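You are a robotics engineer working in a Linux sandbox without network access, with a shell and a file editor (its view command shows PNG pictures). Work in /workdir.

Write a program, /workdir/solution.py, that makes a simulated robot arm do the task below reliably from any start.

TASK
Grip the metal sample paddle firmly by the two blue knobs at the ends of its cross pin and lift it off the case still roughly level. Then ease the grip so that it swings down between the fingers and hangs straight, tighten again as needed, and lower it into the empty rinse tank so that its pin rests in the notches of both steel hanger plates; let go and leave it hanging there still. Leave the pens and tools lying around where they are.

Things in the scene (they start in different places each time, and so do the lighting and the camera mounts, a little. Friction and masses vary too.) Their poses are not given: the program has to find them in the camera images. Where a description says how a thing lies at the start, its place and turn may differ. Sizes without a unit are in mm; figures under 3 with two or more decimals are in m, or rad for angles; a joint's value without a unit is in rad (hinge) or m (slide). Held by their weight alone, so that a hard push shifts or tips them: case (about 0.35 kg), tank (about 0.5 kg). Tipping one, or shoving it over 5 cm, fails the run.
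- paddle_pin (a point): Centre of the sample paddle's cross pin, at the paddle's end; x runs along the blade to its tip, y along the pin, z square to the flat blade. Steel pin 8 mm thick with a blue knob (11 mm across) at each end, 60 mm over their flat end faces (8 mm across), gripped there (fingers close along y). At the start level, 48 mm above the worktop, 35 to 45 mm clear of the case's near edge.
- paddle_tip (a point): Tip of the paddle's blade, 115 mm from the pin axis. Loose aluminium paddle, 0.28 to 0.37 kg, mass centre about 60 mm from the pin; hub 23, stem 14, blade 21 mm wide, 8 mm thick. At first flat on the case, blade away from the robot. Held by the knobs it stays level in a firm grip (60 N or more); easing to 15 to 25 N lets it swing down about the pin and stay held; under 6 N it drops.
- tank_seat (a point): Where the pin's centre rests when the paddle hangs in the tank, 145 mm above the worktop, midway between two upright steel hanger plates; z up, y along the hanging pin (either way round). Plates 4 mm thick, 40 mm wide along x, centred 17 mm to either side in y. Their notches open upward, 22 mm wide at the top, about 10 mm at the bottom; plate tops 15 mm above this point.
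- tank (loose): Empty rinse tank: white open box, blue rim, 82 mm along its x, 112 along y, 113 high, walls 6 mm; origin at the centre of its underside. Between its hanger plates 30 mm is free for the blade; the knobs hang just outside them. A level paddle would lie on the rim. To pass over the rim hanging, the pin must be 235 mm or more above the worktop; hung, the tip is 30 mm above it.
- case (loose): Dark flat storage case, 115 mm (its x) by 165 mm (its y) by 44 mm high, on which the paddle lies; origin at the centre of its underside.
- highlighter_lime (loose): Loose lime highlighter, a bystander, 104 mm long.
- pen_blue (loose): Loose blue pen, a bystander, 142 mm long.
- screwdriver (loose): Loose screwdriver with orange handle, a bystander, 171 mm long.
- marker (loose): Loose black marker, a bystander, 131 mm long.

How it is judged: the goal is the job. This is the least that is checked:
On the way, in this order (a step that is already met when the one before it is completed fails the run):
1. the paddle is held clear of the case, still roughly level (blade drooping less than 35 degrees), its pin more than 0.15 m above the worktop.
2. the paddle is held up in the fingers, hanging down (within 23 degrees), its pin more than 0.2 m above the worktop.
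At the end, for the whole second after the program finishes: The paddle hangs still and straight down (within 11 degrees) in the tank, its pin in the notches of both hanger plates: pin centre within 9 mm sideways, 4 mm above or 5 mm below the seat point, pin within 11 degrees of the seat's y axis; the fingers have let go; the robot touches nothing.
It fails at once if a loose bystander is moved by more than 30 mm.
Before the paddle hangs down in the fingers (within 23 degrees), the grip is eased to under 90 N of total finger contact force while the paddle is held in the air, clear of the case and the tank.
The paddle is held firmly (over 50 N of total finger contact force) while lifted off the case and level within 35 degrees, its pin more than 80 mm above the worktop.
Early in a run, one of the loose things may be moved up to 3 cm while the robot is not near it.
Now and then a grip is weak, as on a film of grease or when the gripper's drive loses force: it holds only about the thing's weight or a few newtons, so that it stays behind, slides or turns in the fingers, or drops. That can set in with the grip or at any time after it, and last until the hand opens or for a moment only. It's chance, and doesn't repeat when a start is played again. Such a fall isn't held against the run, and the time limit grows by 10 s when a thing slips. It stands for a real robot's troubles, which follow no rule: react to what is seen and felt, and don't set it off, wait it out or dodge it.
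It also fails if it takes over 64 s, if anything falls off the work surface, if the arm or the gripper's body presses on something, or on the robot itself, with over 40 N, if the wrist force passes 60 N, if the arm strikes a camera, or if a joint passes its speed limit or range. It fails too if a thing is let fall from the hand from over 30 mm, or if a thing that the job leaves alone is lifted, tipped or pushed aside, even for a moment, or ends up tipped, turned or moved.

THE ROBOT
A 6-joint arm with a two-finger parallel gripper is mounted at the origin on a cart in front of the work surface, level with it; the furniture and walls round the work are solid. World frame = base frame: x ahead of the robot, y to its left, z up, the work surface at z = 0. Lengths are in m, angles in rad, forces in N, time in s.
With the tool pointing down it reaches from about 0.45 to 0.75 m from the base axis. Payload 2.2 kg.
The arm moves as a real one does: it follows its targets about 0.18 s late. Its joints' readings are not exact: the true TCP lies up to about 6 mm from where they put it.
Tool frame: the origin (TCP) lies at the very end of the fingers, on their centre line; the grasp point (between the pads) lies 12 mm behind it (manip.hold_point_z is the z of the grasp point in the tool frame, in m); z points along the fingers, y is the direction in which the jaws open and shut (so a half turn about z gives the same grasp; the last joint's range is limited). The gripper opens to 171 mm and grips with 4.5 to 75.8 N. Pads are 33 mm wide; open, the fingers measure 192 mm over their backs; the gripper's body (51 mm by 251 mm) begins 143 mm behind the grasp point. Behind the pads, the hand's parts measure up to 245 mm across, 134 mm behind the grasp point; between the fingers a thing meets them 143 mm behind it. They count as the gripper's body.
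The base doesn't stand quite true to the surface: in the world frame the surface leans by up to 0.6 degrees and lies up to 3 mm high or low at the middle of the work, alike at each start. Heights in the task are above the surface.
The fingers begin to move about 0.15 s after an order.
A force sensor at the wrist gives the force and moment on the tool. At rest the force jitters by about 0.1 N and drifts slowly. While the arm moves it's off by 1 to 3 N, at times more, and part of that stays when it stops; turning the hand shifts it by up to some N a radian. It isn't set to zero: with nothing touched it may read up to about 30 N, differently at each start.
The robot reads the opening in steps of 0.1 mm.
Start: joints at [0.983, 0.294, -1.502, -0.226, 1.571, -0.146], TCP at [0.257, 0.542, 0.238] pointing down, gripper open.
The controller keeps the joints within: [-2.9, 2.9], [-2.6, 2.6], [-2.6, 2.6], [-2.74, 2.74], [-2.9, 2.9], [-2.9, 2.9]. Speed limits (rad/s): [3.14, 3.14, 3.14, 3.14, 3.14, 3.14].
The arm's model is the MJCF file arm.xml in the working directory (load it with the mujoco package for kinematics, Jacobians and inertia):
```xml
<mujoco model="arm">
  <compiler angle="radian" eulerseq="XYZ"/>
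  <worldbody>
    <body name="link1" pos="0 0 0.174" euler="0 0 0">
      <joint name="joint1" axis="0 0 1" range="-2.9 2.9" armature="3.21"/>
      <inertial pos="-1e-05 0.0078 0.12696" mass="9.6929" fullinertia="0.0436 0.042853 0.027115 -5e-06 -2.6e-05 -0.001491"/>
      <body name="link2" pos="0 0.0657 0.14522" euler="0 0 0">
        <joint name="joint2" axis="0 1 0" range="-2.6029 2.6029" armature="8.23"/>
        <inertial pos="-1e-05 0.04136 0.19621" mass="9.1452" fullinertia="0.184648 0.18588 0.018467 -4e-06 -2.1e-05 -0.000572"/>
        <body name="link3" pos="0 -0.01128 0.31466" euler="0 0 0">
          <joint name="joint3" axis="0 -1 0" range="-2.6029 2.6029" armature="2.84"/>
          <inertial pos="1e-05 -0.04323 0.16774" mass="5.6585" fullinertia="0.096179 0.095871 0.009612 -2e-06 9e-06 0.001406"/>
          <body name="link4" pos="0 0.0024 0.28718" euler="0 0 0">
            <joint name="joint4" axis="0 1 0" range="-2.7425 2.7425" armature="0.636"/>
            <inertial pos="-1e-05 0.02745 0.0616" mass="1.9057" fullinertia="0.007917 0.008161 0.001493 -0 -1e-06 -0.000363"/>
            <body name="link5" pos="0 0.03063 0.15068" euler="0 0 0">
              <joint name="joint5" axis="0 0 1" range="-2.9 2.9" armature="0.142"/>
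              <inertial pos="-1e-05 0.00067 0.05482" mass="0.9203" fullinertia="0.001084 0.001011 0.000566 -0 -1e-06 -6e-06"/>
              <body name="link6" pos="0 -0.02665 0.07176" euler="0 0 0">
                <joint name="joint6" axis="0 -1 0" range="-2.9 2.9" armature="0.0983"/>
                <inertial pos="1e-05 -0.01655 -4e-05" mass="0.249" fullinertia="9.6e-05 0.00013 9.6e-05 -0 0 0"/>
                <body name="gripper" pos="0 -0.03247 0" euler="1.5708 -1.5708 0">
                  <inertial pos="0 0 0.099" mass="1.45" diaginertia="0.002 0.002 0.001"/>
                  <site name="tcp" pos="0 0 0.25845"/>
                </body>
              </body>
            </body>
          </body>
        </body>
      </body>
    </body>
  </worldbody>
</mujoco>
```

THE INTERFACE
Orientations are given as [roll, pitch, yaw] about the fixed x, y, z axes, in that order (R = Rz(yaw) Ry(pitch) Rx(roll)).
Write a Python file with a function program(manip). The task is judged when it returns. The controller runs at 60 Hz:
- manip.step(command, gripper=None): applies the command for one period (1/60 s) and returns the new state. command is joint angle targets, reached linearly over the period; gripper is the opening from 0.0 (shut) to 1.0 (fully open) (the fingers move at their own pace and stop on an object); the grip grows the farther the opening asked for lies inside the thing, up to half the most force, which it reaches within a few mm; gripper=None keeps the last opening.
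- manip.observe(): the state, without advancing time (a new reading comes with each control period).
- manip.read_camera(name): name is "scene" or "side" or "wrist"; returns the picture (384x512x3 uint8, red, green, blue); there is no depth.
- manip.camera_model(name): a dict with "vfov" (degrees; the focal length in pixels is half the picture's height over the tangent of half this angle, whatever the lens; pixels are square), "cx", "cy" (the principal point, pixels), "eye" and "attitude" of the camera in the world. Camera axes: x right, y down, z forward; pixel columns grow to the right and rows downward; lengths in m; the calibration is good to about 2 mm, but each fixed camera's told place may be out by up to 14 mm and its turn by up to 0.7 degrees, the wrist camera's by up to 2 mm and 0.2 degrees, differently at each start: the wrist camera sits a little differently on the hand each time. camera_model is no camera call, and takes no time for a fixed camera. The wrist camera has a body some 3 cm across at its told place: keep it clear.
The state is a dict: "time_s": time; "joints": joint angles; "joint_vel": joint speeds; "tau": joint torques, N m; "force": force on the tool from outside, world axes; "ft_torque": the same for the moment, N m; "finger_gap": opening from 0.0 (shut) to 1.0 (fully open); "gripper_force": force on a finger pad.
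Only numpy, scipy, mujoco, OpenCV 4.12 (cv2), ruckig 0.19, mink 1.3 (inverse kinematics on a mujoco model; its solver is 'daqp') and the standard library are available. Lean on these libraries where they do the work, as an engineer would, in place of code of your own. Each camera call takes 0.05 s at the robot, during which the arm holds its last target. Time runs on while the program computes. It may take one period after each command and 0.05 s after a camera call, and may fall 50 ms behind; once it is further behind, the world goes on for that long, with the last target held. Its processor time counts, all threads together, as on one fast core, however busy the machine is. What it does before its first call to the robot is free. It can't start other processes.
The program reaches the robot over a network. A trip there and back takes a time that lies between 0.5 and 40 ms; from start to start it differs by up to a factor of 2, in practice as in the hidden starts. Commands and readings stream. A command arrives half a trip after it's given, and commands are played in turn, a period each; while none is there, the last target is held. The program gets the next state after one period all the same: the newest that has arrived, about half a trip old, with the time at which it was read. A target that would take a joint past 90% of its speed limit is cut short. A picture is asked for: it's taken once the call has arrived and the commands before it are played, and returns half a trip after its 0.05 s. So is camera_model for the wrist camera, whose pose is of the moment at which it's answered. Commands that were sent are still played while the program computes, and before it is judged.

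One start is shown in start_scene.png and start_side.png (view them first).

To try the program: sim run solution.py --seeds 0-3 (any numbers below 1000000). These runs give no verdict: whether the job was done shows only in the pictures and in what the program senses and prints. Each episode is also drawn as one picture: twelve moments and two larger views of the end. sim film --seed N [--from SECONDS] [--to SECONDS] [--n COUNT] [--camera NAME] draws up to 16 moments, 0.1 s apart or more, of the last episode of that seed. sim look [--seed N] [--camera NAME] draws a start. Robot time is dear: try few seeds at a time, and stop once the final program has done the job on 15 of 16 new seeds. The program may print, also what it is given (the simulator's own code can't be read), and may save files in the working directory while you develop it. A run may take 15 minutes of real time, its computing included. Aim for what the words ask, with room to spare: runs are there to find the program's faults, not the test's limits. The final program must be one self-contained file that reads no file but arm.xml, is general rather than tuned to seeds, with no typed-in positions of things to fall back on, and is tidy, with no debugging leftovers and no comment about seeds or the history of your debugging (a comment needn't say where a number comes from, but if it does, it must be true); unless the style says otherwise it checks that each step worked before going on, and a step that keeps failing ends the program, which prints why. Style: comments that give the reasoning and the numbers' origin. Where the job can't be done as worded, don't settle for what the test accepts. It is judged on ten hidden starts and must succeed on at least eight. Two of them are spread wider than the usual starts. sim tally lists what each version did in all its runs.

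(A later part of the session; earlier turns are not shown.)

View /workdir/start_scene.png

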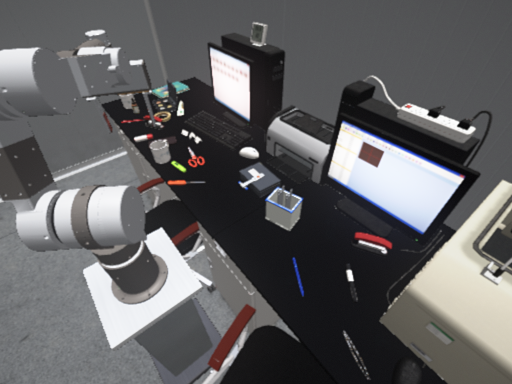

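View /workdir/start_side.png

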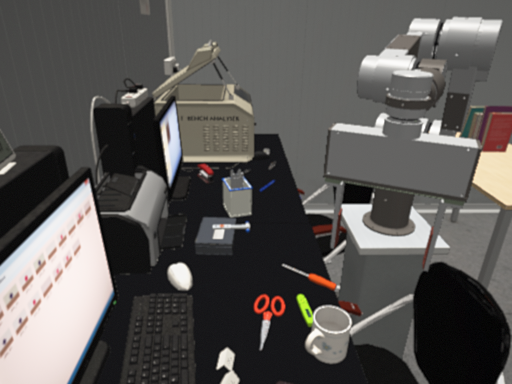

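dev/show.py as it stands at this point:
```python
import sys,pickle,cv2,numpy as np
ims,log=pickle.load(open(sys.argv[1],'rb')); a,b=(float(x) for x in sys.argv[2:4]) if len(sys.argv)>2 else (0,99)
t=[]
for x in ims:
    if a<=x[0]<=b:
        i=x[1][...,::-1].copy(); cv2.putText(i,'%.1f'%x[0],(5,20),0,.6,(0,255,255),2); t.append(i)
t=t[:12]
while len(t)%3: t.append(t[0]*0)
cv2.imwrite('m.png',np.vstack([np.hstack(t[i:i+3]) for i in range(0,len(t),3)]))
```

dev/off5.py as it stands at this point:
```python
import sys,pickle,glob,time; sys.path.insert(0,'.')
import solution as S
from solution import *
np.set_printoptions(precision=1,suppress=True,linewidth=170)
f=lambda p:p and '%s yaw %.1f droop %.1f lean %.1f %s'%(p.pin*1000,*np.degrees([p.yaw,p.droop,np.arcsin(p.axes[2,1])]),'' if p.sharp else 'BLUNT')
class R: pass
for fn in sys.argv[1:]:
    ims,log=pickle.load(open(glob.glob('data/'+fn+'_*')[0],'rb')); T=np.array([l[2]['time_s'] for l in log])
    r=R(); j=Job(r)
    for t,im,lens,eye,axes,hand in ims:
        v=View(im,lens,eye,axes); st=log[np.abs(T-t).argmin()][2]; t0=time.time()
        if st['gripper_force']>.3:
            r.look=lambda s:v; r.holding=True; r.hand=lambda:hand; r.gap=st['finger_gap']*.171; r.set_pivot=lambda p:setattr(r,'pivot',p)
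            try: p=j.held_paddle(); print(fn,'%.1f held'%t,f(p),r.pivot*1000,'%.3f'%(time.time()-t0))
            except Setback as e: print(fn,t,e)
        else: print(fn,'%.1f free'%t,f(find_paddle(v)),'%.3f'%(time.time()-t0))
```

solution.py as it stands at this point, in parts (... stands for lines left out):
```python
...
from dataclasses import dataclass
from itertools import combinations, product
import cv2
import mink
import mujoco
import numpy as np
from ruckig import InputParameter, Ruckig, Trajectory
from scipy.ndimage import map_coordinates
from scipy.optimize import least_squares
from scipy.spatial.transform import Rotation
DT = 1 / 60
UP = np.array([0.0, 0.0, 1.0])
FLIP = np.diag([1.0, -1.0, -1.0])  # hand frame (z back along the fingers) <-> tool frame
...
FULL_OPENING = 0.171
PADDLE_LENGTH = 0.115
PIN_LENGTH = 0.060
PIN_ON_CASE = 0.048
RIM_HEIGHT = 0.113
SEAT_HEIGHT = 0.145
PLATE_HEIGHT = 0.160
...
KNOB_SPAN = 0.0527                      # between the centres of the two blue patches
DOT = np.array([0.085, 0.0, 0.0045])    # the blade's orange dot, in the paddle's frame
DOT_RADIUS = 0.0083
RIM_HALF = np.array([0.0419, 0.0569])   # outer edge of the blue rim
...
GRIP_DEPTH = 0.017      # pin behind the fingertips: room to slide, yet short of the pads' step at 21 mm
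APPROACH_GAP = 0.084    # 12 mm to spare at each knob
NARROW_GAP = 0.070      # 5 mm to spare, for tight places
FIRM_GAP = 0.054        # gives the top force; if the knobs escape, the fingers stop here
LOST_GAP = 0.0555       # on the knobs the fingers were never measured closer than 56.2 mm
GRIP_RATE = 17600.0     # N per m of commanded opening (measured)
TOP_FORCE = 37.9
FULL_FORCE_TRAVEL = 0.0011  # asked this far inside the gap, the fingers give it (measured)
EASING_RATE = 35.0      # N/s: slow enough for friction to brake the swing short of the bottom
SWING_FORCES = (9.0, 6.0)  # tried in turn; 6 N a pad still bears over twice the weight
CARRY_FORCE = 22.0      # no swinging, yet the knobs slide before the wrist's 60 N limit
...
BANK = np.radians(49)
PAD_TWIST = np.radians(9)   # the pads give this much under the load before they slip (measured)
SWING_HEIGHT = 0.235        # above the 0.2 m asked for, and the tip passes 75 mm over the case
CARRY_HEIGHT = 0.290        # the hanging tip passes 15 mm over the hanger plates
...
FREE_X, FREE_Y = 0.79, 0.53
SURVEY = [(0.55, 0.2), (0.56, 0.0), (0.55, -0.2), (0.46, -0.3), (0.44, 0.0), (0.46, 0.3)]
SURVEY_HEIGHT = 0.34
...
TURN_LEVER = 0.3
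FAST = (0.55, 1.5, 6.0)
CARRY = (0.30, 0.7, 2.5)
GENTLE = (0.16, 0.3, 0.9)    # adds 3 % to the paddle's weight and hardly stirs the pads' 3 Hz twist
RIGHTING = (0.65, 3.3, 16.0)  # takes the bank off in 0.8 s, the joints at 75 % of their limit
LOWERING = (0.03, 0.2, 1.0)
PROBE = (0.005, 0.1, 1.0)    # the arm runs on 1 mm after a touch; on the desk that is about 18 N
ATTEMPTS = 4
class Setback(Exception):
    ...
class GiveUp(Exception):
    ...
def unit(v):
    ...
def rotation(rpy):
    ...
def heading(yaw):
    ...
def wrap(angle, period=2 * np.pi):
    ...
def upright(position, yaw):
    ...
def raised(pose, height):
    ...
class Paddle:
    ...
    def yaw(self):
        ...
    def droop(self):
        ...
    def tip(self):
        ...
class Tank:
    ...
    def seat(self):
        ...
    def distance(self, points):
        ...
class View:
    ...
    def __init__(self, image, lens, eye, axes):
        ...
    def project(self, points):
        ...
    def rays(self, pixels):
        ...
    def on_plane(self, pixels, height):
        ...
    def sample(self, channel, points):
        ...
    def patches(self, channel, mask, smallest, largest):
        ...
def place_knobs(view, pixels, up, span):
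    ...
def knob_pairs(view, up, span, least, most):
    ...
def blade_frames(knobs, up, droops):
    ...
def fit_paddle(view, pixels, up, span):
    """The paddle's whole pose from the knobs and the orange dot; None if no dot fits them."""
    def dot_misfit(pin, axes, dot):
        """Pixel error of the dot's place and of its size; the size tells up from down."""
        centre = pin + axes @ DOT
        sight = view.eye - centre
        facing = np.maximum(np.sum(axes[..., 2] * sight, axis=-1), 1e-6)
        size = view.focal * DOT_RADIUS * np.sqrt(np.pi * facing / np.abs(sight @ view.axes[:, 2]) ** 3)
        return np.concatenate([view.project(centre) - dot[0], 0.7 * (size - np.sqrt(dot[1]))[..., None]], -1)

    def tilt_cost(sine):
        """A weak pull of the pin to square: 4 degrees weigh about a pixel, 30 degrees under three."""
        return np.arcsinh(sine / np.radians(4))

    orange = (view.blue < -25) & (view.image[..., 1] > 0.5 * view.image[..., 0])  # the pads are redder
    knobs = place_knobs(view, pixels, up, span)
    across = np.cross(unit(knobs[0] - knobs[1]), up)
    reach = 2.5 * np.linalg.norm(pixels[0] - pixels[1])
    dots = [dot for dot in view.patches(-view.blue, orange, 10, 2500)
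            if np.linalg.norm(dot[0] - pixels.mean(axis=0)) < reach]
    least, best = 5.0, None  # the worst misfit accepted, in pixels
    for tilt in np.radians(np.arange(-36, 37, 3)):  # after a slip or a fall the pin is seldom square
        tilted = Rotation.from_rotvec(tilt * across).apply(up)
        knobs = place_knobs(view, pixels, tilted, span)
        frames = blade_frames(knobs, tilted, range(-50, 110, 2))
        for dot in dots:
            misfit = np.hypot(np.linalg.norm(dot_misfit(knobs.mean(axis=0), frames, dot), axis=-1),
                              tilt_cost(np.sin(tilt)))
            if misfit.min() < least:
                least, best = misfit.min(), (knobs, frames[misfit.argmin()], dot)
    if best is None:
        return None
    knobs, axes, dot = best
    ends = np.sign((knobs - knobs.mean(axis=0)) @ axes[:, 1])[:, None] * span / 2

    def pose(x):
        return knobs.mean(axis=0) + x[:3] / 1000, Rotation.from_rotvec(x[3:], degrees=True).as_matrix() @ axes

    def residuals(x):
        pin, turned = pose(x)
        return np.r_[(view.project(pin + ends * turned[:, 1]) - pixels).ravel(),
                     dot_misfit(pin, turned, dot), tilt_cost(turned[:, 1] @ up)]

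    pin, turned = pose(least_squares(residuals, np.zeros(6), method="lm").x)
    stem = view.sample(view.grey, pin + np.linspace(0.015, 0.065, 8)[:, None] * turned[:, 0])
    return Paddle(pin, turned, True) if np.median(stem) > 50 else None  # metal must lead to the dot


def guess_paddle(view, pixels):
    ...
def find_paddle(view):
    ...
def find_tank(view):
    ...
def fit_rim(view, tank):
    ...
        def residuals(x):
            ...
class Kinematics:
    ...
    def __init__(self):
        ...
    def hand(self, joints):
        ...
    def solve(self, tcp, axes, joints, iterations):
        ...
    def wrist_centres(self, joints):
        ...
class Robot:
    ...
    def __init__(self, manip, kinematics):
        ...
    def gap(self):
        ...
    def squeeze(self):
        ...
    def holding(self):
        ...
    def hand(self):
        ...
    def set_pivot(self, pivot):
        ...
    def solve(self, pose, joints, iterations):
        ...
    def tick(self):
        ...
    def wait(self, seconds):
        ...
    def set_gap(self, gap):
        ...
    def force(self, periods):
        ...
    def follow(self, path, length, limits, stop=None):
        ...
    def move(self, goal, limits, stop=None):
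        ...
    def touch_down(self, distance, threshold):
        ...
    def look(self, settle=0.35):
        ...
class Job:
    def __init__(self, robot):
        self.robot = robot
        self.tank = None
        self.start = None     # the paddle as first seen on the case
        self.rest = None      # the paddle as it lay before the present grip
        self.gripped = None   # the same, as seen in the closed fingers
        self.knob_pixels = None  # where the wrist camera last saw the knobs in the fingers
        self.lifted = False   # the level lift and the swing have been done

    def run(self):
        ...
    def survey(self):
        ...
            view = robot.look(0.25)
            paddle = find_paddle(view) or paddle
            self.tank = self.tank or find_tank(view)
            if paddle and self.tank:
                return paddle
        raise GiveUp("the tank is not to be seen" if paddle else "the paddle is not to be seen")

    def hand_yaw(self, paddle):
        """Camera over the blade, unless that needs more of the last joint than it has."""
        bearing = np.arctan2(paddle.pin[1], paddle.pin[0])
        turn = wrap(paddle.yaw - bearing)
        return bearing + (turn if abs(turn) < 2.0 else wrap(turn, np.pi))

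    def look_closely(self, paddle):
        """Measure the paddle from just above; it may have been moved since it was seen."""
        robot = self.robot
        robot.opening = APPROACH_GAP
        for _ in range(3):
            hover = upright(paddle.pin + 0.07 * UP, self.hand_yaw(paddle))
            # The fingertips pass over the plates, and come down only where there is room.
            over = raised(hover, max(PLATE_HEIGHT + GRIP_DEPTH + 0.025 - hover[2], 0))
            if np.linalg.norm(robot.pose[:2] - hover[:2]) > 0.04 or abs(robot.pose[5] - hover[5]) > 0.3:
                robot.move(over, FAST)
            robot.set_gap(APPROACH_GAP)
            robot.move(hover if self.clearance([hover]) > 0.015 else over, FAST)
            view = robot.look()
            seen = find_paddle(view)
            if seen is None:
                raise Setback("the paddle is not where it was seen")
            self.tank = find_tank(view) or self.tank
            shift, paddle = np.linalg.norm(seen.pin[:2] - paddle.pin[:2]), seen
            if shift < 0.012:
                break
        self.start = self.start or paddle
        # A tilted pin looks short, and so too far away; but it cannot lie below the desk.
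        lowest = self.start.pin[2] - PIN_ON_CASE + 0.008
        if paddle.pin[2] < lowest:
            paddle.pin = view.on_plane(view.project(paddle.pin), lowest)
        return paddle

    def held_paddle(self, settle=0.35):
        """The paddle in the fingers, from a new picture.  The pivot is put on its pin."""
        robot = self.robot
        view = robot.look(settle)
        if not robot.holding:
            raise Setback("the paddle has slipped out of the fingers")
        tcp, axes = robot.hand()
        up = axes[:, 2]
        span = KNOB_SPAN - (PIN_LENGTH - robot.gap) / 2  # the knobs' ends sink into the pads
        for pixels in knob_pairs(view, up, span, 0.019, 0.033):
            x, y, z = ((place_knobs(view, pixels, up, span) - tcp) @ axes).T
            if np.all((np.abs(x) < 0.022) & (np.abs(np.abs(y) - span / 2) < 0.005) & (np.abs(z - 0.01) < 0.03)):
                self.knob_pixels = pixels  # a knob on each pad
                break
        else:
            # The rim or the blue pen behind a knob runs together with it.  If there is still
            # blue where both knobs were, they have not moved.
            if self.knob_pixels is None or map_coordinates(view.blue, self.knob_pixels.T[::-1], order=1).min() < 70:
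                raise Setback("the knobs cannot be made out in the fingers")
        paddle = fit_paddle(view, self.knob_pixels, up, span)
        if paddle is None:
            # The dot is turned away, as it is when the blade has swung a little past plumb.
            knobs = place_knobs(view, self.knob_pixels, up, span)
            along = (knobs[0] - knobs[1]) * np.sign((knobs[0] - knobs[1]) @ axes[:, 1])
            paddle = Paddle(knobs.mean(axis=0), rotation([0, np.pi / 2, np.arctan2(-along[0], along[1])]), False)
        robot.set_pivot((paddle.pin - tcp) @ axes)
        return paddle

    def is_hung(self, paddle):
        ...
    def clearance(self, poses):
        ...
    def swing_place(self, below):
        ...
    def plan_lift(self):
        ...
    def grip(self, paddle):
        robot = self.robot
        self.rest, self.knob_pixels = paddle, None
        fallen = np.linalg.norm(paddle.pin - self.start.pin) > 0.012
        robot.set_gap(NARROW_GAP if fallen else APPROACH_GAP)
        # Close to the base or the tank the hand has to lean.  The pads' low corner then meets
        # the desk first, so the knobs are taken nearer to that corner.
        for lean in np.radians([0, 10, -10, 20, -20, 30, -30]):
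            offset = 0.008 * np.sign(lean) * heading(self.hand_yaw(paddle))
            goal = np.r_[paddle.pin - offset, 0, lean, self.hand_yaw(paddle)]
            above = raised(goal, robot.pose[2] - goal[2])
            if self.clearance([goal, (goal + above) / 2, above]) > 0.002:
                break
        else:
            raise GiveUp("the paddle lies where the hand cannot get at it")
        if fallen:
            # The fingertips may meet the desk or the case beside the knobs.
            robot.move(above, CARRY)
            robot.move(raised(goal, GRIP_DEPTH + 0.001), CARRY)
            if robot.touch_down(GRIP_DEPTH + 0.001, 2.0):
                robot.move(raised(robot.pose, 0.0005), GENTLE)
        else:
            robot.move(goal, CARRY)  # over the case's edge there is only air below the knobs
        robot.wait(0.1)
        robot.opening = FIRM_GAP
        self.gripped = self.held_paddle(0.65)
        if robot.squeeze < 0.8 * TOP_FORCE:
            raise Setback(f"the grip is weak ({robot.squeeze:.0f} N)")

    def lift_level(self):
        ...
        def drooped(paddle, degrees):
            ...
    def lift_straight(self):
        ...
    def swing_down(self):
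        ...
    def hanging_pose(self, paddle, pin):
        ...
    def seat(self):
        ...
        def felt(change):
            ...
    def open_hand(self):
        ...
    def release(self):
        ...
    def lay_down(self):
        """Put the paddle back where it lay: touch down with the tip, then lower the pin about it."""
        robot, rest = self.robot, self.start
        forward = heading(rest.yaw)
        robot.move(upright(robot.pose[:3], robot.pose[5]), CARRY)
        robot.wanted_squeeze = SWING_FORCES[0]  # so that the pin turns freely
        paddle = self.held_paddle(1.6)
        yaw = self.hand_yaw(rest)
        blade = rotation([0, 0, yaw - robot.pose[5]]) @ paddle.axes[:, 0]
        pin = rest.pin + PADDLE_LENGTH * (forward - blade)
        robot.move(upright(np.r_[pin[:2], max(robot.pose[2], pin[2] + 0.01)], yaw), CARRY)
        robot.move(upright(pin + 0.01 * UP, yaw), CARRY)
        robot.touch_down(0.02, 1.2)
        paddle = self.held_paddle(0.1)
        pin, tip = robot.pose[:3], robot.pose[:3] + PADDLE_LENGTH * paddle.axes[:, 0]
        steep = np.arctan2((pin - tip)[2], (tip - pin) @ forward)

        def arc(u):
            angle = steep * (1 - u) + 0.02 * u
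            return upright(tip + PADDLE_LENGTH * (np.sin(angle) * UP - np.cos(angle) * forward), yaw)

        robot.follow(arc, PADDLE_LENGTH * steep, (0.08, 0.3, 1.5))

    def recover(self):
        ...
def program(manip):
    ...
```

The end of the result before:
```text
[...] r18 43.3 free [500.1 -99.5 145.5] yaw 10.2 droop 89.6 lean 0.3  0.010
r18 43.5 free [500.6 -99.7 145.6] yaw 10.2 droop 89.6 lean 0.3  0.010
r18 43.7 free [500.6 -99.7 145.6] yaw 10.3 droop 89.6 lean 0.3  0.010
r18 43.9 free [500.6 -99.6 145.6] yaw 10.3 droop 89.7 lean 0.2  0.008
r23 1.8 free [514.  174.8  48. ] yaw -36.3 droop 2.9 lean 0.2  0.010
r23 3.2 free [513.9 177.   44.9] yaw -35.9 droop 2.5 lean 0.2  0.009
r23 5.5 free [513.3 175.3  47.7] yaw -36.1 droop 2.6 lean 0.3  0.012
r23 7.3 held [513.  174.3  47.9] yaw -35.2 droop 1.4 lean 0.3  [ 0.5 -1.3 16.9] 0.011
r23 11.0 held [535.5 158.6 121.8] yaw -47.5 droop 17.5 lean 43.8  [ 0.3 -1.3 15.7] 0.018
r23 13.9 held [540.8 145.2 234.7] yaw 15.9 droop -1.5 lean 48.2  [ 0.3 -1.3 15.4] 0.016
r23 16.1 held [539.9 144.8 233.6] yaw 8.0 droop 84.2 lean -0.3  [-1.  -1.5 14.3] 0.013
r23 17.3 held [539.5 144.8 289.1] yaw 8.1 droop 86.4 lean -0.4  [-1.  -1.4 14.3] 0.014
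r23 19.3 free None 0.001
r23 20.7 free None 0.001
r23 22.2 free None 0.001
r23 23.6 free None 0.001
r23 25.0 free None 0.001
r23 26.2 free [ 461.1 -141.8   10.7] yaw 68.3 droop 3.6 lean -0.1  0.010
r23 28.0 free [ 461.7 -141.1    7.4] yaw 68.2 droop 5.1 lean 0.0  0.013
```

```bash
cd /workdir; echo "dict(phase='lift_level',delay=4.6,dur=0.7,gap=0.0589)" > dev/cfg.txt; sim run dev/wrap.py --seeds 3
echo "dict(phase='seat',delay=0.3,dur=0.6,gap=0.063)" > dev/cfg.txt; sim run dev/wrap.py --seeds 2
```

```text
seed 3: ran (58.08 s, 0.09 s of it while the program computed)
  peaks (forces smoothed over 0.04 s; joint_speed as a share of its limit): {'wrist_N': 6.24, 'joint_speed': 0.54}
  printed:
    3.2 survey done [ 475.4 -124.1   47.7] [-2.3  1.8] tank [498.6 235.7 114.7] -15.5
    5.5 look_closely done [ 476.6 -123.6   49.4] [-2.5  3.1] tank [498.6 235.7 114.7] -15.5
      7.3 held z 0.050 droop 1.1 lean 0.3 pivot [ 0. -1. 17.] gap 59.3 F 18.4 rpy [ 0.   0.  -2.5]
    7.3 s: the grip is weak (18 N)
    9.2 recover done [ 477.5 -123.5   52.4] [-2.2 -0. ] tank [498.6 235.7 114.7] -15.5
    10.9 look_closely done [ 476.6 -124.    49.2] [-2.1  2.9] tank [498.6 235.7 114.7] -15.5
      12.8 held z 0.050 droop 1.1 lean 0.4 pivot [ 0.1 -1.  17.2] gap 58.8 F 37.9 rpy [ 0.   0.  -2.1]
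    12.8 grip done
      16.4 held z 0.124 droop 17.5 lean 44.0 pivot [-0.1 -0.9 16.3] gap 58.8 F 37.9 rpy [45.  13.  -2.1]
      18.5 held z 0.234 droop 49.0 lean 40.6 pivot [-0.2 -0.6 14.8] gap 58.0 F 37.9 rpy [ 49.   -5.9 -12.2]
    18.5 s: the blade has drooped 49 degrees in the lift
      21.8 held z 0.235 droop 80.8 lean -8.3 pivot [ 0.4 -0.6 16. ] gap 58.0 F 37.9 rpy [  0.   -0.  -12.2]
      27.2 held z 0.162 droop 81.2 lean -8.3 pivot [ 0.4 -0.6 15.7] gap 58.9 F 9.0 rpy [-0.   0.  -2.5]
    30.1 lay_down done
    32.0 recover done [ 477.6 -123.4   53. ] [-9.8 -0. ] tank [498.6 235.7 114.7] -15.5
    33.7 look_closely done [ 476.5 -124.2   49.5] [-9.8  2.4] tank [498.6 235.7 114.7] -15.5
      35.5 held z 0.050 droop 1.1 lean 0.3 pivot [ 0.1 -0.9 17. ] gap 58.8 F 37.9 rpy [ 0.   0.  -9.8]
    35.5 grip done
      39.2 held z 0.124 droop 17.4 lean 44.0 pivot [-0.1 -0.9 16. ] gap 58.8 F 37.9 rpy [45.  13.  -9.8]
      41.3 held z 0.235 droop -1.6 lean 48.5 pivot [-0.1 -0.9 15.7] gap 58.8 F 37.9 rpy [ 49.   -5.9 -13.7]
    lifted: pin at 0.235 m, blade drooping -2 deg
    41.3 lift_level done
      43.5 held z 0.235 droop 84.2 lean 0.2 pivot [-0.9 -0.9 15.4] gap 59.5 F 8.8 rpy [  0.   -5.9 -13.7]
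    eased to 8.8 N a pad: hanging at 84 deg
    43.5 swing_down done
      44.6 held z 0.289 droop 84.7 lean 0.2 pivot [-0.9 -0.9 15.6] gap 59.2 F 22.1 rpy [  0.   -5.9 -13.7]
      47.1 held z 0.291 droop 88.6 lean 0.0 pivot [-1.3 -1.  14.9] gap 59.2 F 22.0 rpy [ -0.2  -0.5 -15. ]
      50.2 held z 0.173 droop 89.1 lean -0.1 pivot [-1.3 -1.1 15. ] gap 59.2 F 22.0 rpy [ -0.3   2.2 -15. ]
      54.4 held z 0.145 droop 89.4 lean 0.0 pivot [-1.3 -1.1 15.1] gap 59.2 F 22.0 rpy [ -0.2   1.3 -15. ]
    seated +0.7 mm from the expected height
    54.4 seat done
    hung: pin [0.1 0.1 1. ] mm from the seat, blade at 90 deg
    56.7 release done
    /workdir/data/r24_411.pkl
seed 3 drawn, picture: /workdir/pics/film_33_3.png
1 run
seed 2: stopped at 42.07 s: the force at the wrist passed 60 N (42.07 s)
  peaks (forces smoothed over 0.04 s; joint_speed as a share of its limit): {'wrist_N': 71.59, 'joint_speed': 0.57}
  printed:
    3.2 survey done [513.9 177.   44.9] [-35.9   2.5] tank [ 551.8 -125.4  114.5] -20.2
    5.5 look_closely done [513.3 175.3  47.7] [-36.1   2.6] tank [ 551.8 -125.4  114.5] -20.2
      7.3 held z 0.048 droop 1.4 lean 0.3 pivot [ 0.5 -1.3 16.9] gap 58.8 F 37.9 rpy [  0.    0.  -36.1]
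    7.3 grip done
      11.0 held z 0.122 droop 17.5 lean 43.8 pivot [ 0.3 -1.3 15.7] gap 58.8 F 37.9 rpy [ 45.   13.  -36.1]
      13.9 held z 0.235 droop -1.5 lean 48.2 pivot [ 0.3 -1.3 15.4] gap 58.8 F 37.9 rpy [49.  -5.9  7.8]
    lifted: pin at 0.235 m, blade drooping -2 deg
    13.9 lift_level done
      16.1 held z 0.234 droop 84.2 lean -0.3 pivot [-1.  -1.5 14.3] gap 59.5 F 8.8 rpy [ 0.  -5.9  7.8]
    eased to 8.8 N a pad: hanging at 84 deg
    16.1 swing_down done
    17.3 s: the paddle has slipped out of the fingers
    19.9 survey done [429.  206.1   7.5] [-24.4  -0. ] tank [ 551.8 -125.4  114.5] -20.2
    19.9 recover done [429.  206.1   7.5] [-24.4  -0. ] tank [ 551.8 -125.4  114.5] -20.2
    22.2 look_closely done [429.  205.6   7.7] [-24.4  -0. ] tank [ 551.8 -125.4  114.5] -20.2
      27.9 held z 0.006 droop 90.0 lean 0.0 pivot [ 0.1 -1.4  6.7] gap 58.8 F 37.9 rpy [  0.    0.  -24.4]
    27.9 grip done
    29.4 lift_straight done
      31.6 held z 0.242 droop 40.1 lean 21.0 pivot [ 4.5  0.7 14. ] gap 59.5 F 8.8 rpy [  0.    0.  -24.4]
      32.6 held z 0.242 droop 40.1 lean 21.0 pivot [ 4.4  0.7 13.9] gap 59.6 F 6.2 rpy [  0.    0.  -24.4]
    eased to 6.2 N a pad: hanging at 40 deg
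    32.6 s: the paddle does not swing down
      34.3 held z 0.242 droop 40.1 lean 21.0 pivot [ 4.5  0.7 14. ] gap 59.5 F 9.0 rpy [  0.    0.  -24.4]
      39.9 held z 0.115 droop 90.0 lean 0.0 pivot [ 0.8 -1.5  3.1] gap 59.5 F 9.0 rpy [  0.    0.  -36.1]
    /workdir/data/r25_45.pkl
seed 2 drawn, picture: /workdir/pics/film_34_2.png
1 run
```

```bash
cd /workdir; python dev/show.py data/r25_45.pkl 19 45; python - <<'E'
import pickle,sys,numpy as np; sys.path.insert(0,'.')
from solution import *
np.set_printoptions(precision=1,suppress=True,linewidth=150); K=Kinematics()
ims,log=pickle.load(open('data/r25_45.pkl','rb'))
for c,g,s in log[::5]:
    if s['time_s']>40: print('%.2f'%s['time_s'],K.hand(c)[0]*1000,K.hand(s['joints'])[0]*1000,s['force'],'%.1f %.1f'%(s['finger_gap']*171,s['gripper_force']))
E
```

View /workdir/m.png

```text
40.02 [688.5  99.7 111.5] [689.7  99.  111.9] [-1.5 -3.8 -7.7] 59.5 9.0
40.11 [686.3 101.3 111.5] [689.6  99.2 111.9] [-1.4 -3.7 -6.2] 59.5 9.0
40.19 [682.5 104.  111.2] [688.8  99.6 111.7] [-1.1 -3.9 -5.3] 59.5 9.0
40.27 [677.7 107.5 110.6] [687.  100.9 111.6] [-1.5 -3.7 -5.9] 59.5 9.0
40.36 [672.5 111.4 109.6] [683.7 103.1 111.2] [-1.1 -3.7 -6.8] 59.5 9.0
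40.44 [667.3 115.2 108.2] [679.2 106.5 110.5] [-1.6 -2.6 -7.2] 59.5 9.1
40.52 [662.2 118.9 106.5] [673.9 110.3 109.2] [-2.  -3.2 -8.6] 59.5 9.1
40.61 [657.1 122.6 104.4] [668.4 114.1 107.6] [ -0.6  -3.6 -10.8] 59.5 9.1
40.69 [652.2 126.2 101.9] [663.1 117.7 105.7] [ -0.2  -2.8 -12.6] 59.5 9.1
40.77 [647.4 129.7  99.1] [658.  121.3 103.7] [  0.2  -3.3 -13.7] 59.5 9.1
40.86 [642.7 133.1  96. ] [653.5 124.9 101.9] [  0.5  -4.4 -13. ] 59.5 9.1
40.94 [638.2 136.4  92.5] [649.1 128.5  99.7] [ -0.   -3.6 -13.8] 59.5 9.1
41.02 [633.8 139.6  88.7] [644.5 131.8  96.9] [ -0.3  -3.2 -13.7] 59.5 9.1
41.11 [629.7 142.6  84.6] [640.  135.1  93.7] [ -0.6  -3.9 -13.3] 59.5 9.1
41.19 [625.7 145.5  80.2] [635.7 138.2  90.1] [ -1.1  -3.8 -12.4] 59.5 9.1
41.27 [621.9 148.2  75.6] [632.2 140.8  86.8] [ -0.   -5.4 -10.8] 59.5 9.3
41.36 [618.4 150.8  70.7] [628.2 143.8  82.6] [  0.6  -4.7 -12.5] 59.5 9.5
41.44 [615.1 153.3  65.5] [624.3 146.5  78.3] [  1.3  -5.2 -13.3] 59.5 9.4
41.52 [612.  155.5  60.2] [621.3 149.2  74.2] [  2.3  -6.3 -12. ] 59.5 9.5
41.61 [609.2 157.5  54.6] [617.6 152.   68.8] [  2.3  -4.9 -12.1] 59.5 9.4
41.69 [606.7 159.4  48.8] [614.3 154.5  63.2] [  2.4  -4.9 -12. ] 59.5 9.3
41.77 [604.4 161.1  42.9] [611.1 156.6  57.3] [  1.5  -4.2 -12.1] 59.5 9.2
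41.86 [602.4 162.5  36.8] [608.2 158.8  51.4] [  0.6  -4.3 -11.8] 59.5 9.2
41.94 [600.7 163.8  30.5] [606.4 160.1  46.1] [-5.2 -6.5  2.2] 59.5 10.1
42.02 [599.5 164.6  25.5] [607.  160.1  44. ] [-18.9 -10.2  19.4] 59.5 20.5
```

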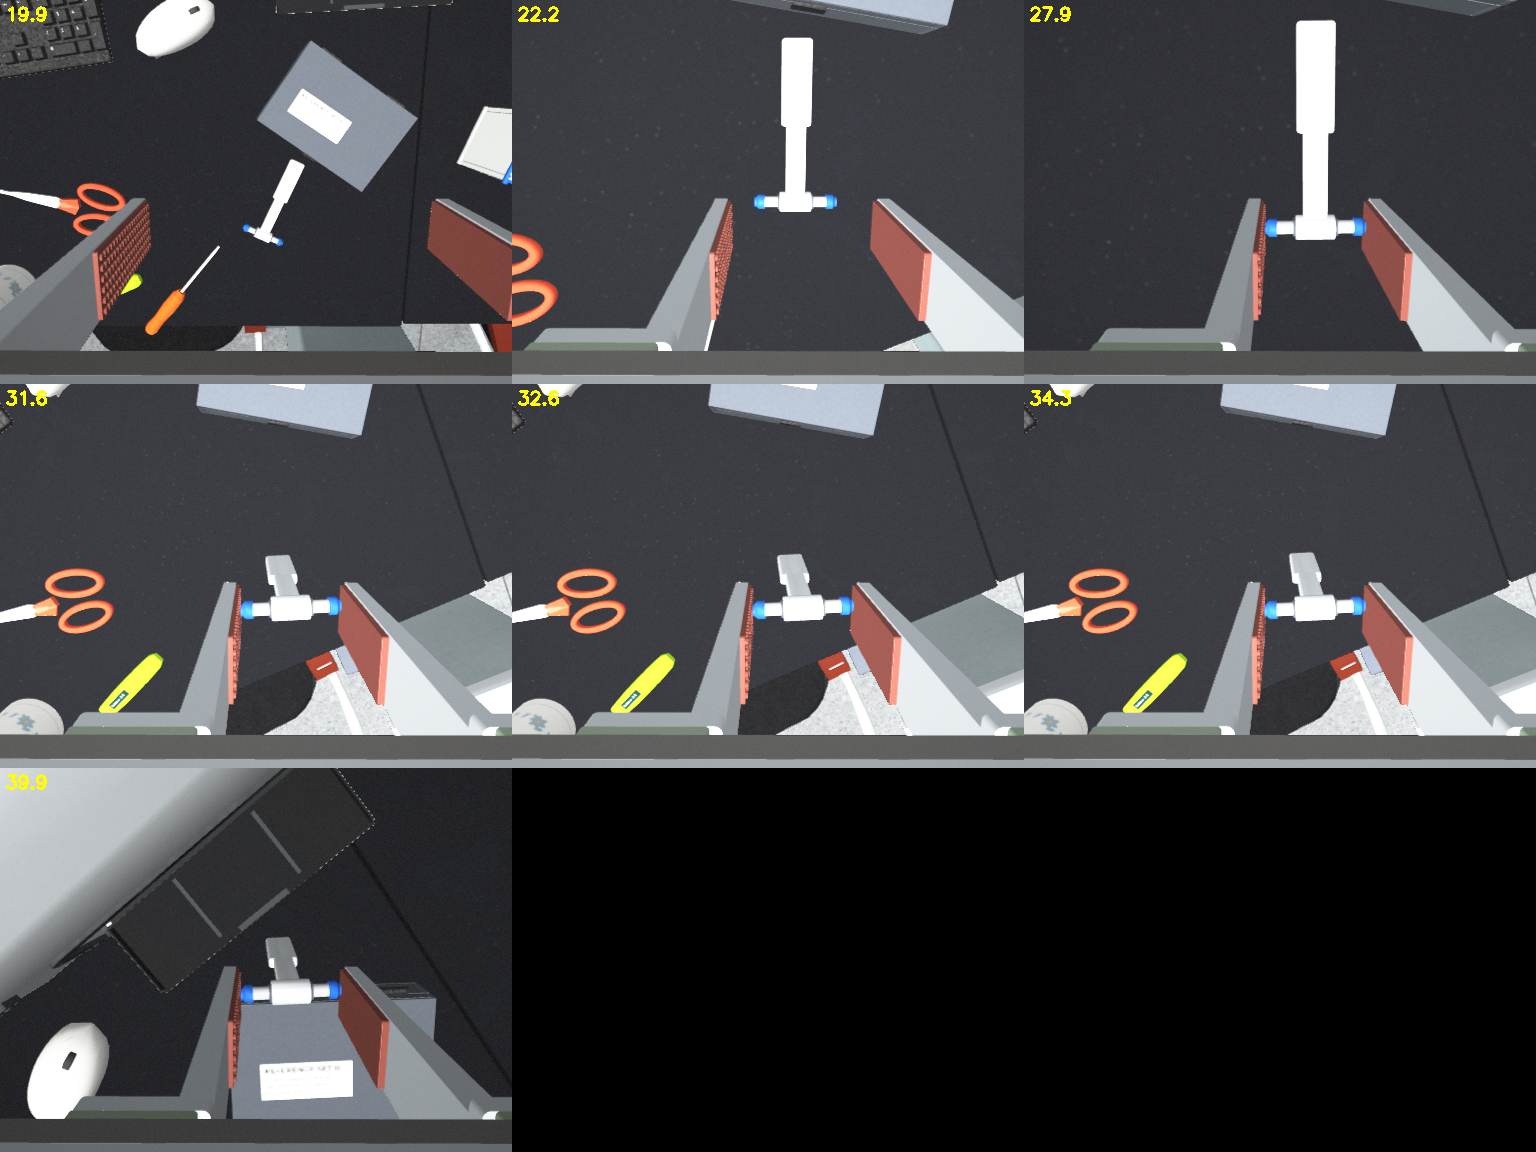

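```bash
cd /workdir; python - <<'E'
s=open('solution.py').read()
def rep(a,b):
    global s
    assert s.count(a)>=1,a
    s=s.replace(a,b)
def between(a,b,new):
    global s
    i=s.index(a); j=s.index(b,i); s=s[:i]+new+s[j:]
rep("""    orange = (view.blue < -25) & (view.image[..., 1] > 0.5 * view.image[..., 0])  # the pads are redder
""","""    red, green, blue = view.image.transpose(2, 0, 1)
    orange = (view.blue < -25) & (green - blue > 0.33 * (red - green))  # 0.4 up on the dot, 0.25 on the pads
""")
rep("        if paddle is None:\n            # The dot is turned","        if paddle is None or abs(paddle.axes[:, 1] @ axes[:, 1]) < np.cos(np.radians(20)):\n            # The dot is turned")
between("    def hand_yaw(","    def look_closely(",'''    def hand_yaw(self, paddle):
        """The way round that will show the dot to the camera, if the last joint reaches it."""
        bearing = np.arctan2(paddle.pin[1], paddle.pin[0])
        turn = wrap(paddle.yaw + np.pi * self.dot_down - bearing)
        return bearing + (turn if abs(turn) < 2.5 else wrap(turn, np.pi))

    def has_fallen(self, paddle):
        return np.linalg.norm(paddle.pin - self.start.pin) > 0.012

''')
rep("""            if shift < 0.012:
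""","""            self.dot_down = bool(self.rest and self.has_fallen(paddle) and not paddle.sharp)
            if shift < 0.012 and abs(self.hand_yaw(paddle) - hover[5]) < 0.3:
""")
rep("        self.start = self.start or paddle\n","        self.start = self.start or paddle\n")
rep("fallen = np.linalg.norm(paddle.pin - self.start.pin) > 0.012","fallen = self.has_fallen(paddle)")
rep("        self.lifted = False ","        self.dot_down = False  # it has fallen on its face\n        self.lifted = False ")
rep("""            if np.linalg.norm(robot.pose[:2] - hover[:2]) > 0.04 or abs(robot.pose[5] - hover[5]) > 0.3:
""","""            if np.linalg.norm(robot.pose[:2] - hover[:2]) > 0.04 or abs(robot.pose[5] - hover[5]) > 0.3:
                if robot.pose[2] < over[2] - 0.01:
                    robot.move(raised(robot.pose, over[2] - robot.pose[2]), FAST)
""")
between("        yaw = self.hand_yaw(rest)\n","        blade = rotation",'''        yaw = self.hand_yaw(rest)
''')
rep("        yaw = self.hand_yaw(rest)\n","        yaw = rest.yaw\n")
rep("""        robot.touch_down(0.02, 1.2)
        paddle = self.held_paddle(0.1)
""","""        touched = robot.touch_down(0.02, 1.2)
        paddle = self.held_paddle(0.1)
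        if not touched or abs(paddle.tip[2] - rest.pin[2]) > 0.012:
            raise GiveUp("the paddle's tip does not find the case")
""")
open('solution.py','w').write(s)
E
python dev/off5.py r25 r22 r24 r14| awk '{print}' | cut -c1-110 | grep -v None | sed -n '1,200p' | awk '$1=="r25" && $2>19 || /BLUNT/ || ($1=="r22" && $2>12 && $2<27) || ($1=="r24" && $2>43)'
```

```text
r25 19.9 free [429.  206.1   7.5] yaw -24.4 droop -0.0 lean 0.0 BLUNT 0.005
r25 22.2 free [428.9 205.6   7.3] yaw -24.4 droop -0.0 lean 0.0 BLUNT 0.005
r25 27.9 held [428.1 204.2   6.5] yaw -23.6 droop 90.0 lean 0.0 BLUNT [ 0.1 -1.4  6.7] 0.004
r25 31.6 held [429.5 203.7 231.7] yaw -21.4 droop 90.0 lean 0.0 BLUNT [ 1.1 -1.4  3.4] 0.009
r25 32.6 held [429.4 203.7 231.6] yaw -21.4 droop 90.0 lean -0.0 BLUNT [ 1.1 -1.4  3.3] 0.009
r25 34.3 held [429.5 203.7 231.8] yaw -21.4 droop 90.0 lean 0.0 BLUNT [ 1.2 -1.4  3.5] 0.009
r25 39.9 held [689.5  97.3 115. ] yaw -33.2 droop 90.0 lean 0.0 BLUNT [ 0.8 -1.5  3.1] 0.004
r22 13.0 held [ 548.5 -112.6  234. ] yaw -15.5 droop 48.1 lean 41.3  [-0.2 -0.7 14.7] 0.013
r22 15.5 held [ 548.6 -114.4  233.8] yaw -19.4 droop 82.8 lean -7.1  [ 0.2 -0.6 15.1] 0.011
r22 16.7 held [ 548.5 -114.3  233.3] yaw -19.4 droop 83.0 lean -7.0  [-0.  -0.7 14.7] 0.013
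r22 18.0 held [ 548.5 -114.3  287.5] yaw -19.5 droop 82.6 lean -7.2  [ 0.3 -0.6 15.6] 0.013
r22 20.4 held [448.2 241.  288.8] yaw -13.7 droop 82.7 lean -7.2  [-0.1 -0.7 15. ] 0.012
r22 20.5 held [448.2 241.1 288.7] yaw -13.7 droop 82.7 lean -7.2  [-0.1 -0.7 15. ] 0.012
r22 24.9 free [619.3 246.6   1.7] yaw 28.4 droop 1.0 lean 0.1  0.015
r22 26.4 free [619.1 247.1   9.6] yaw 30.4 droop -15.8 lean 9.0  0.009
r24 9.2 free [ 477.5 -123.5   52.4] yaw -2.2 droop -0.0 lean 0.0 BLUNT 0.007
r24 32.0 free [ 477.6 -123.4   53. ] yaw -9.8 droop -0.0 lean 0.0 BLUNT 0.006
r24 43.5 held [ 547.6 -113.8  234.5] yaw -14.2 droop 84.2 lean 0.2  [-0.9 -0.9 15.4] 0.014
r24 44.6 held [ 547.3 -113.8  289.2] yaw -14.2 droop 84.7 lean 0.2  [-0.9 -0.9 15.6] 0.015
r24 47.1 held [450.  248.1 291.1] yaw -15.5 droop 88.6 lean 0.0  [-1.3 -1.  14.9] 0.011
r24 47.2 held [450.  248.3 291.1] yaw -15.4 droop 88.7 lean -0.0  [-1.3 -1.1 14.9] 0.011
r24 50.2 held [518.5 226.9 173.2] yaw -15.4 droop 89.1 lean -0.1  [-1.3 -1.1 15. ] 0.008
r24 50.3 held [518.5 226.9 173.1] yaw -15.4 droop 89.1 lean -0.1  [-1.3 -1.1 15. ] 0.009
r24 54.4 held [519.1 226.7 145.2] yaw -15.4 droop 89.4 lean 0.0  [-1.3 -1.1 15.1] 0.009
r24 56.0 free [518.4 226.7 145.2] yaw -15.3 droop 89.9 lean 0.0  0.010
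r24 56.2 free [518.9 226.9 145.4] yaw -15.3 droop 89.9 lean 0.1  0.010
r24 56.5 free [518.9 226.9 145.3] yaw -15.3 droop 89.9 lean 0.1  0.010
r24 56.7 free [519.  226.9 145.7] yaw -15.3 droop 89.9 lean 0.1  0.011
r14 4.6 free [ 430.3 -219.6   51.2] yaw -5.1 droop -0.0 lean 0.0 BLUNT 0.004
r14 17.2 free [ 430.6 -219.5   49.8] yaw -5.8 droop -0.0 lean 0.0 BLUNT 0.004
r14 29.0 free [ 430.8 -219.1   49.8] yaw -6.4 droop -0.0 lean 0.0 BLUNT 0.004
r14 40.8 free [ 430.9 -218.9   49.3] yaw -7.1 droop -0.0 lean 0.0 BLUNT 0.005
r14 52.5 free [ 430.9 -218.5   49.3] yaw -7.7 droop -0.0 lean 0.0 BLUNT 0.007
```

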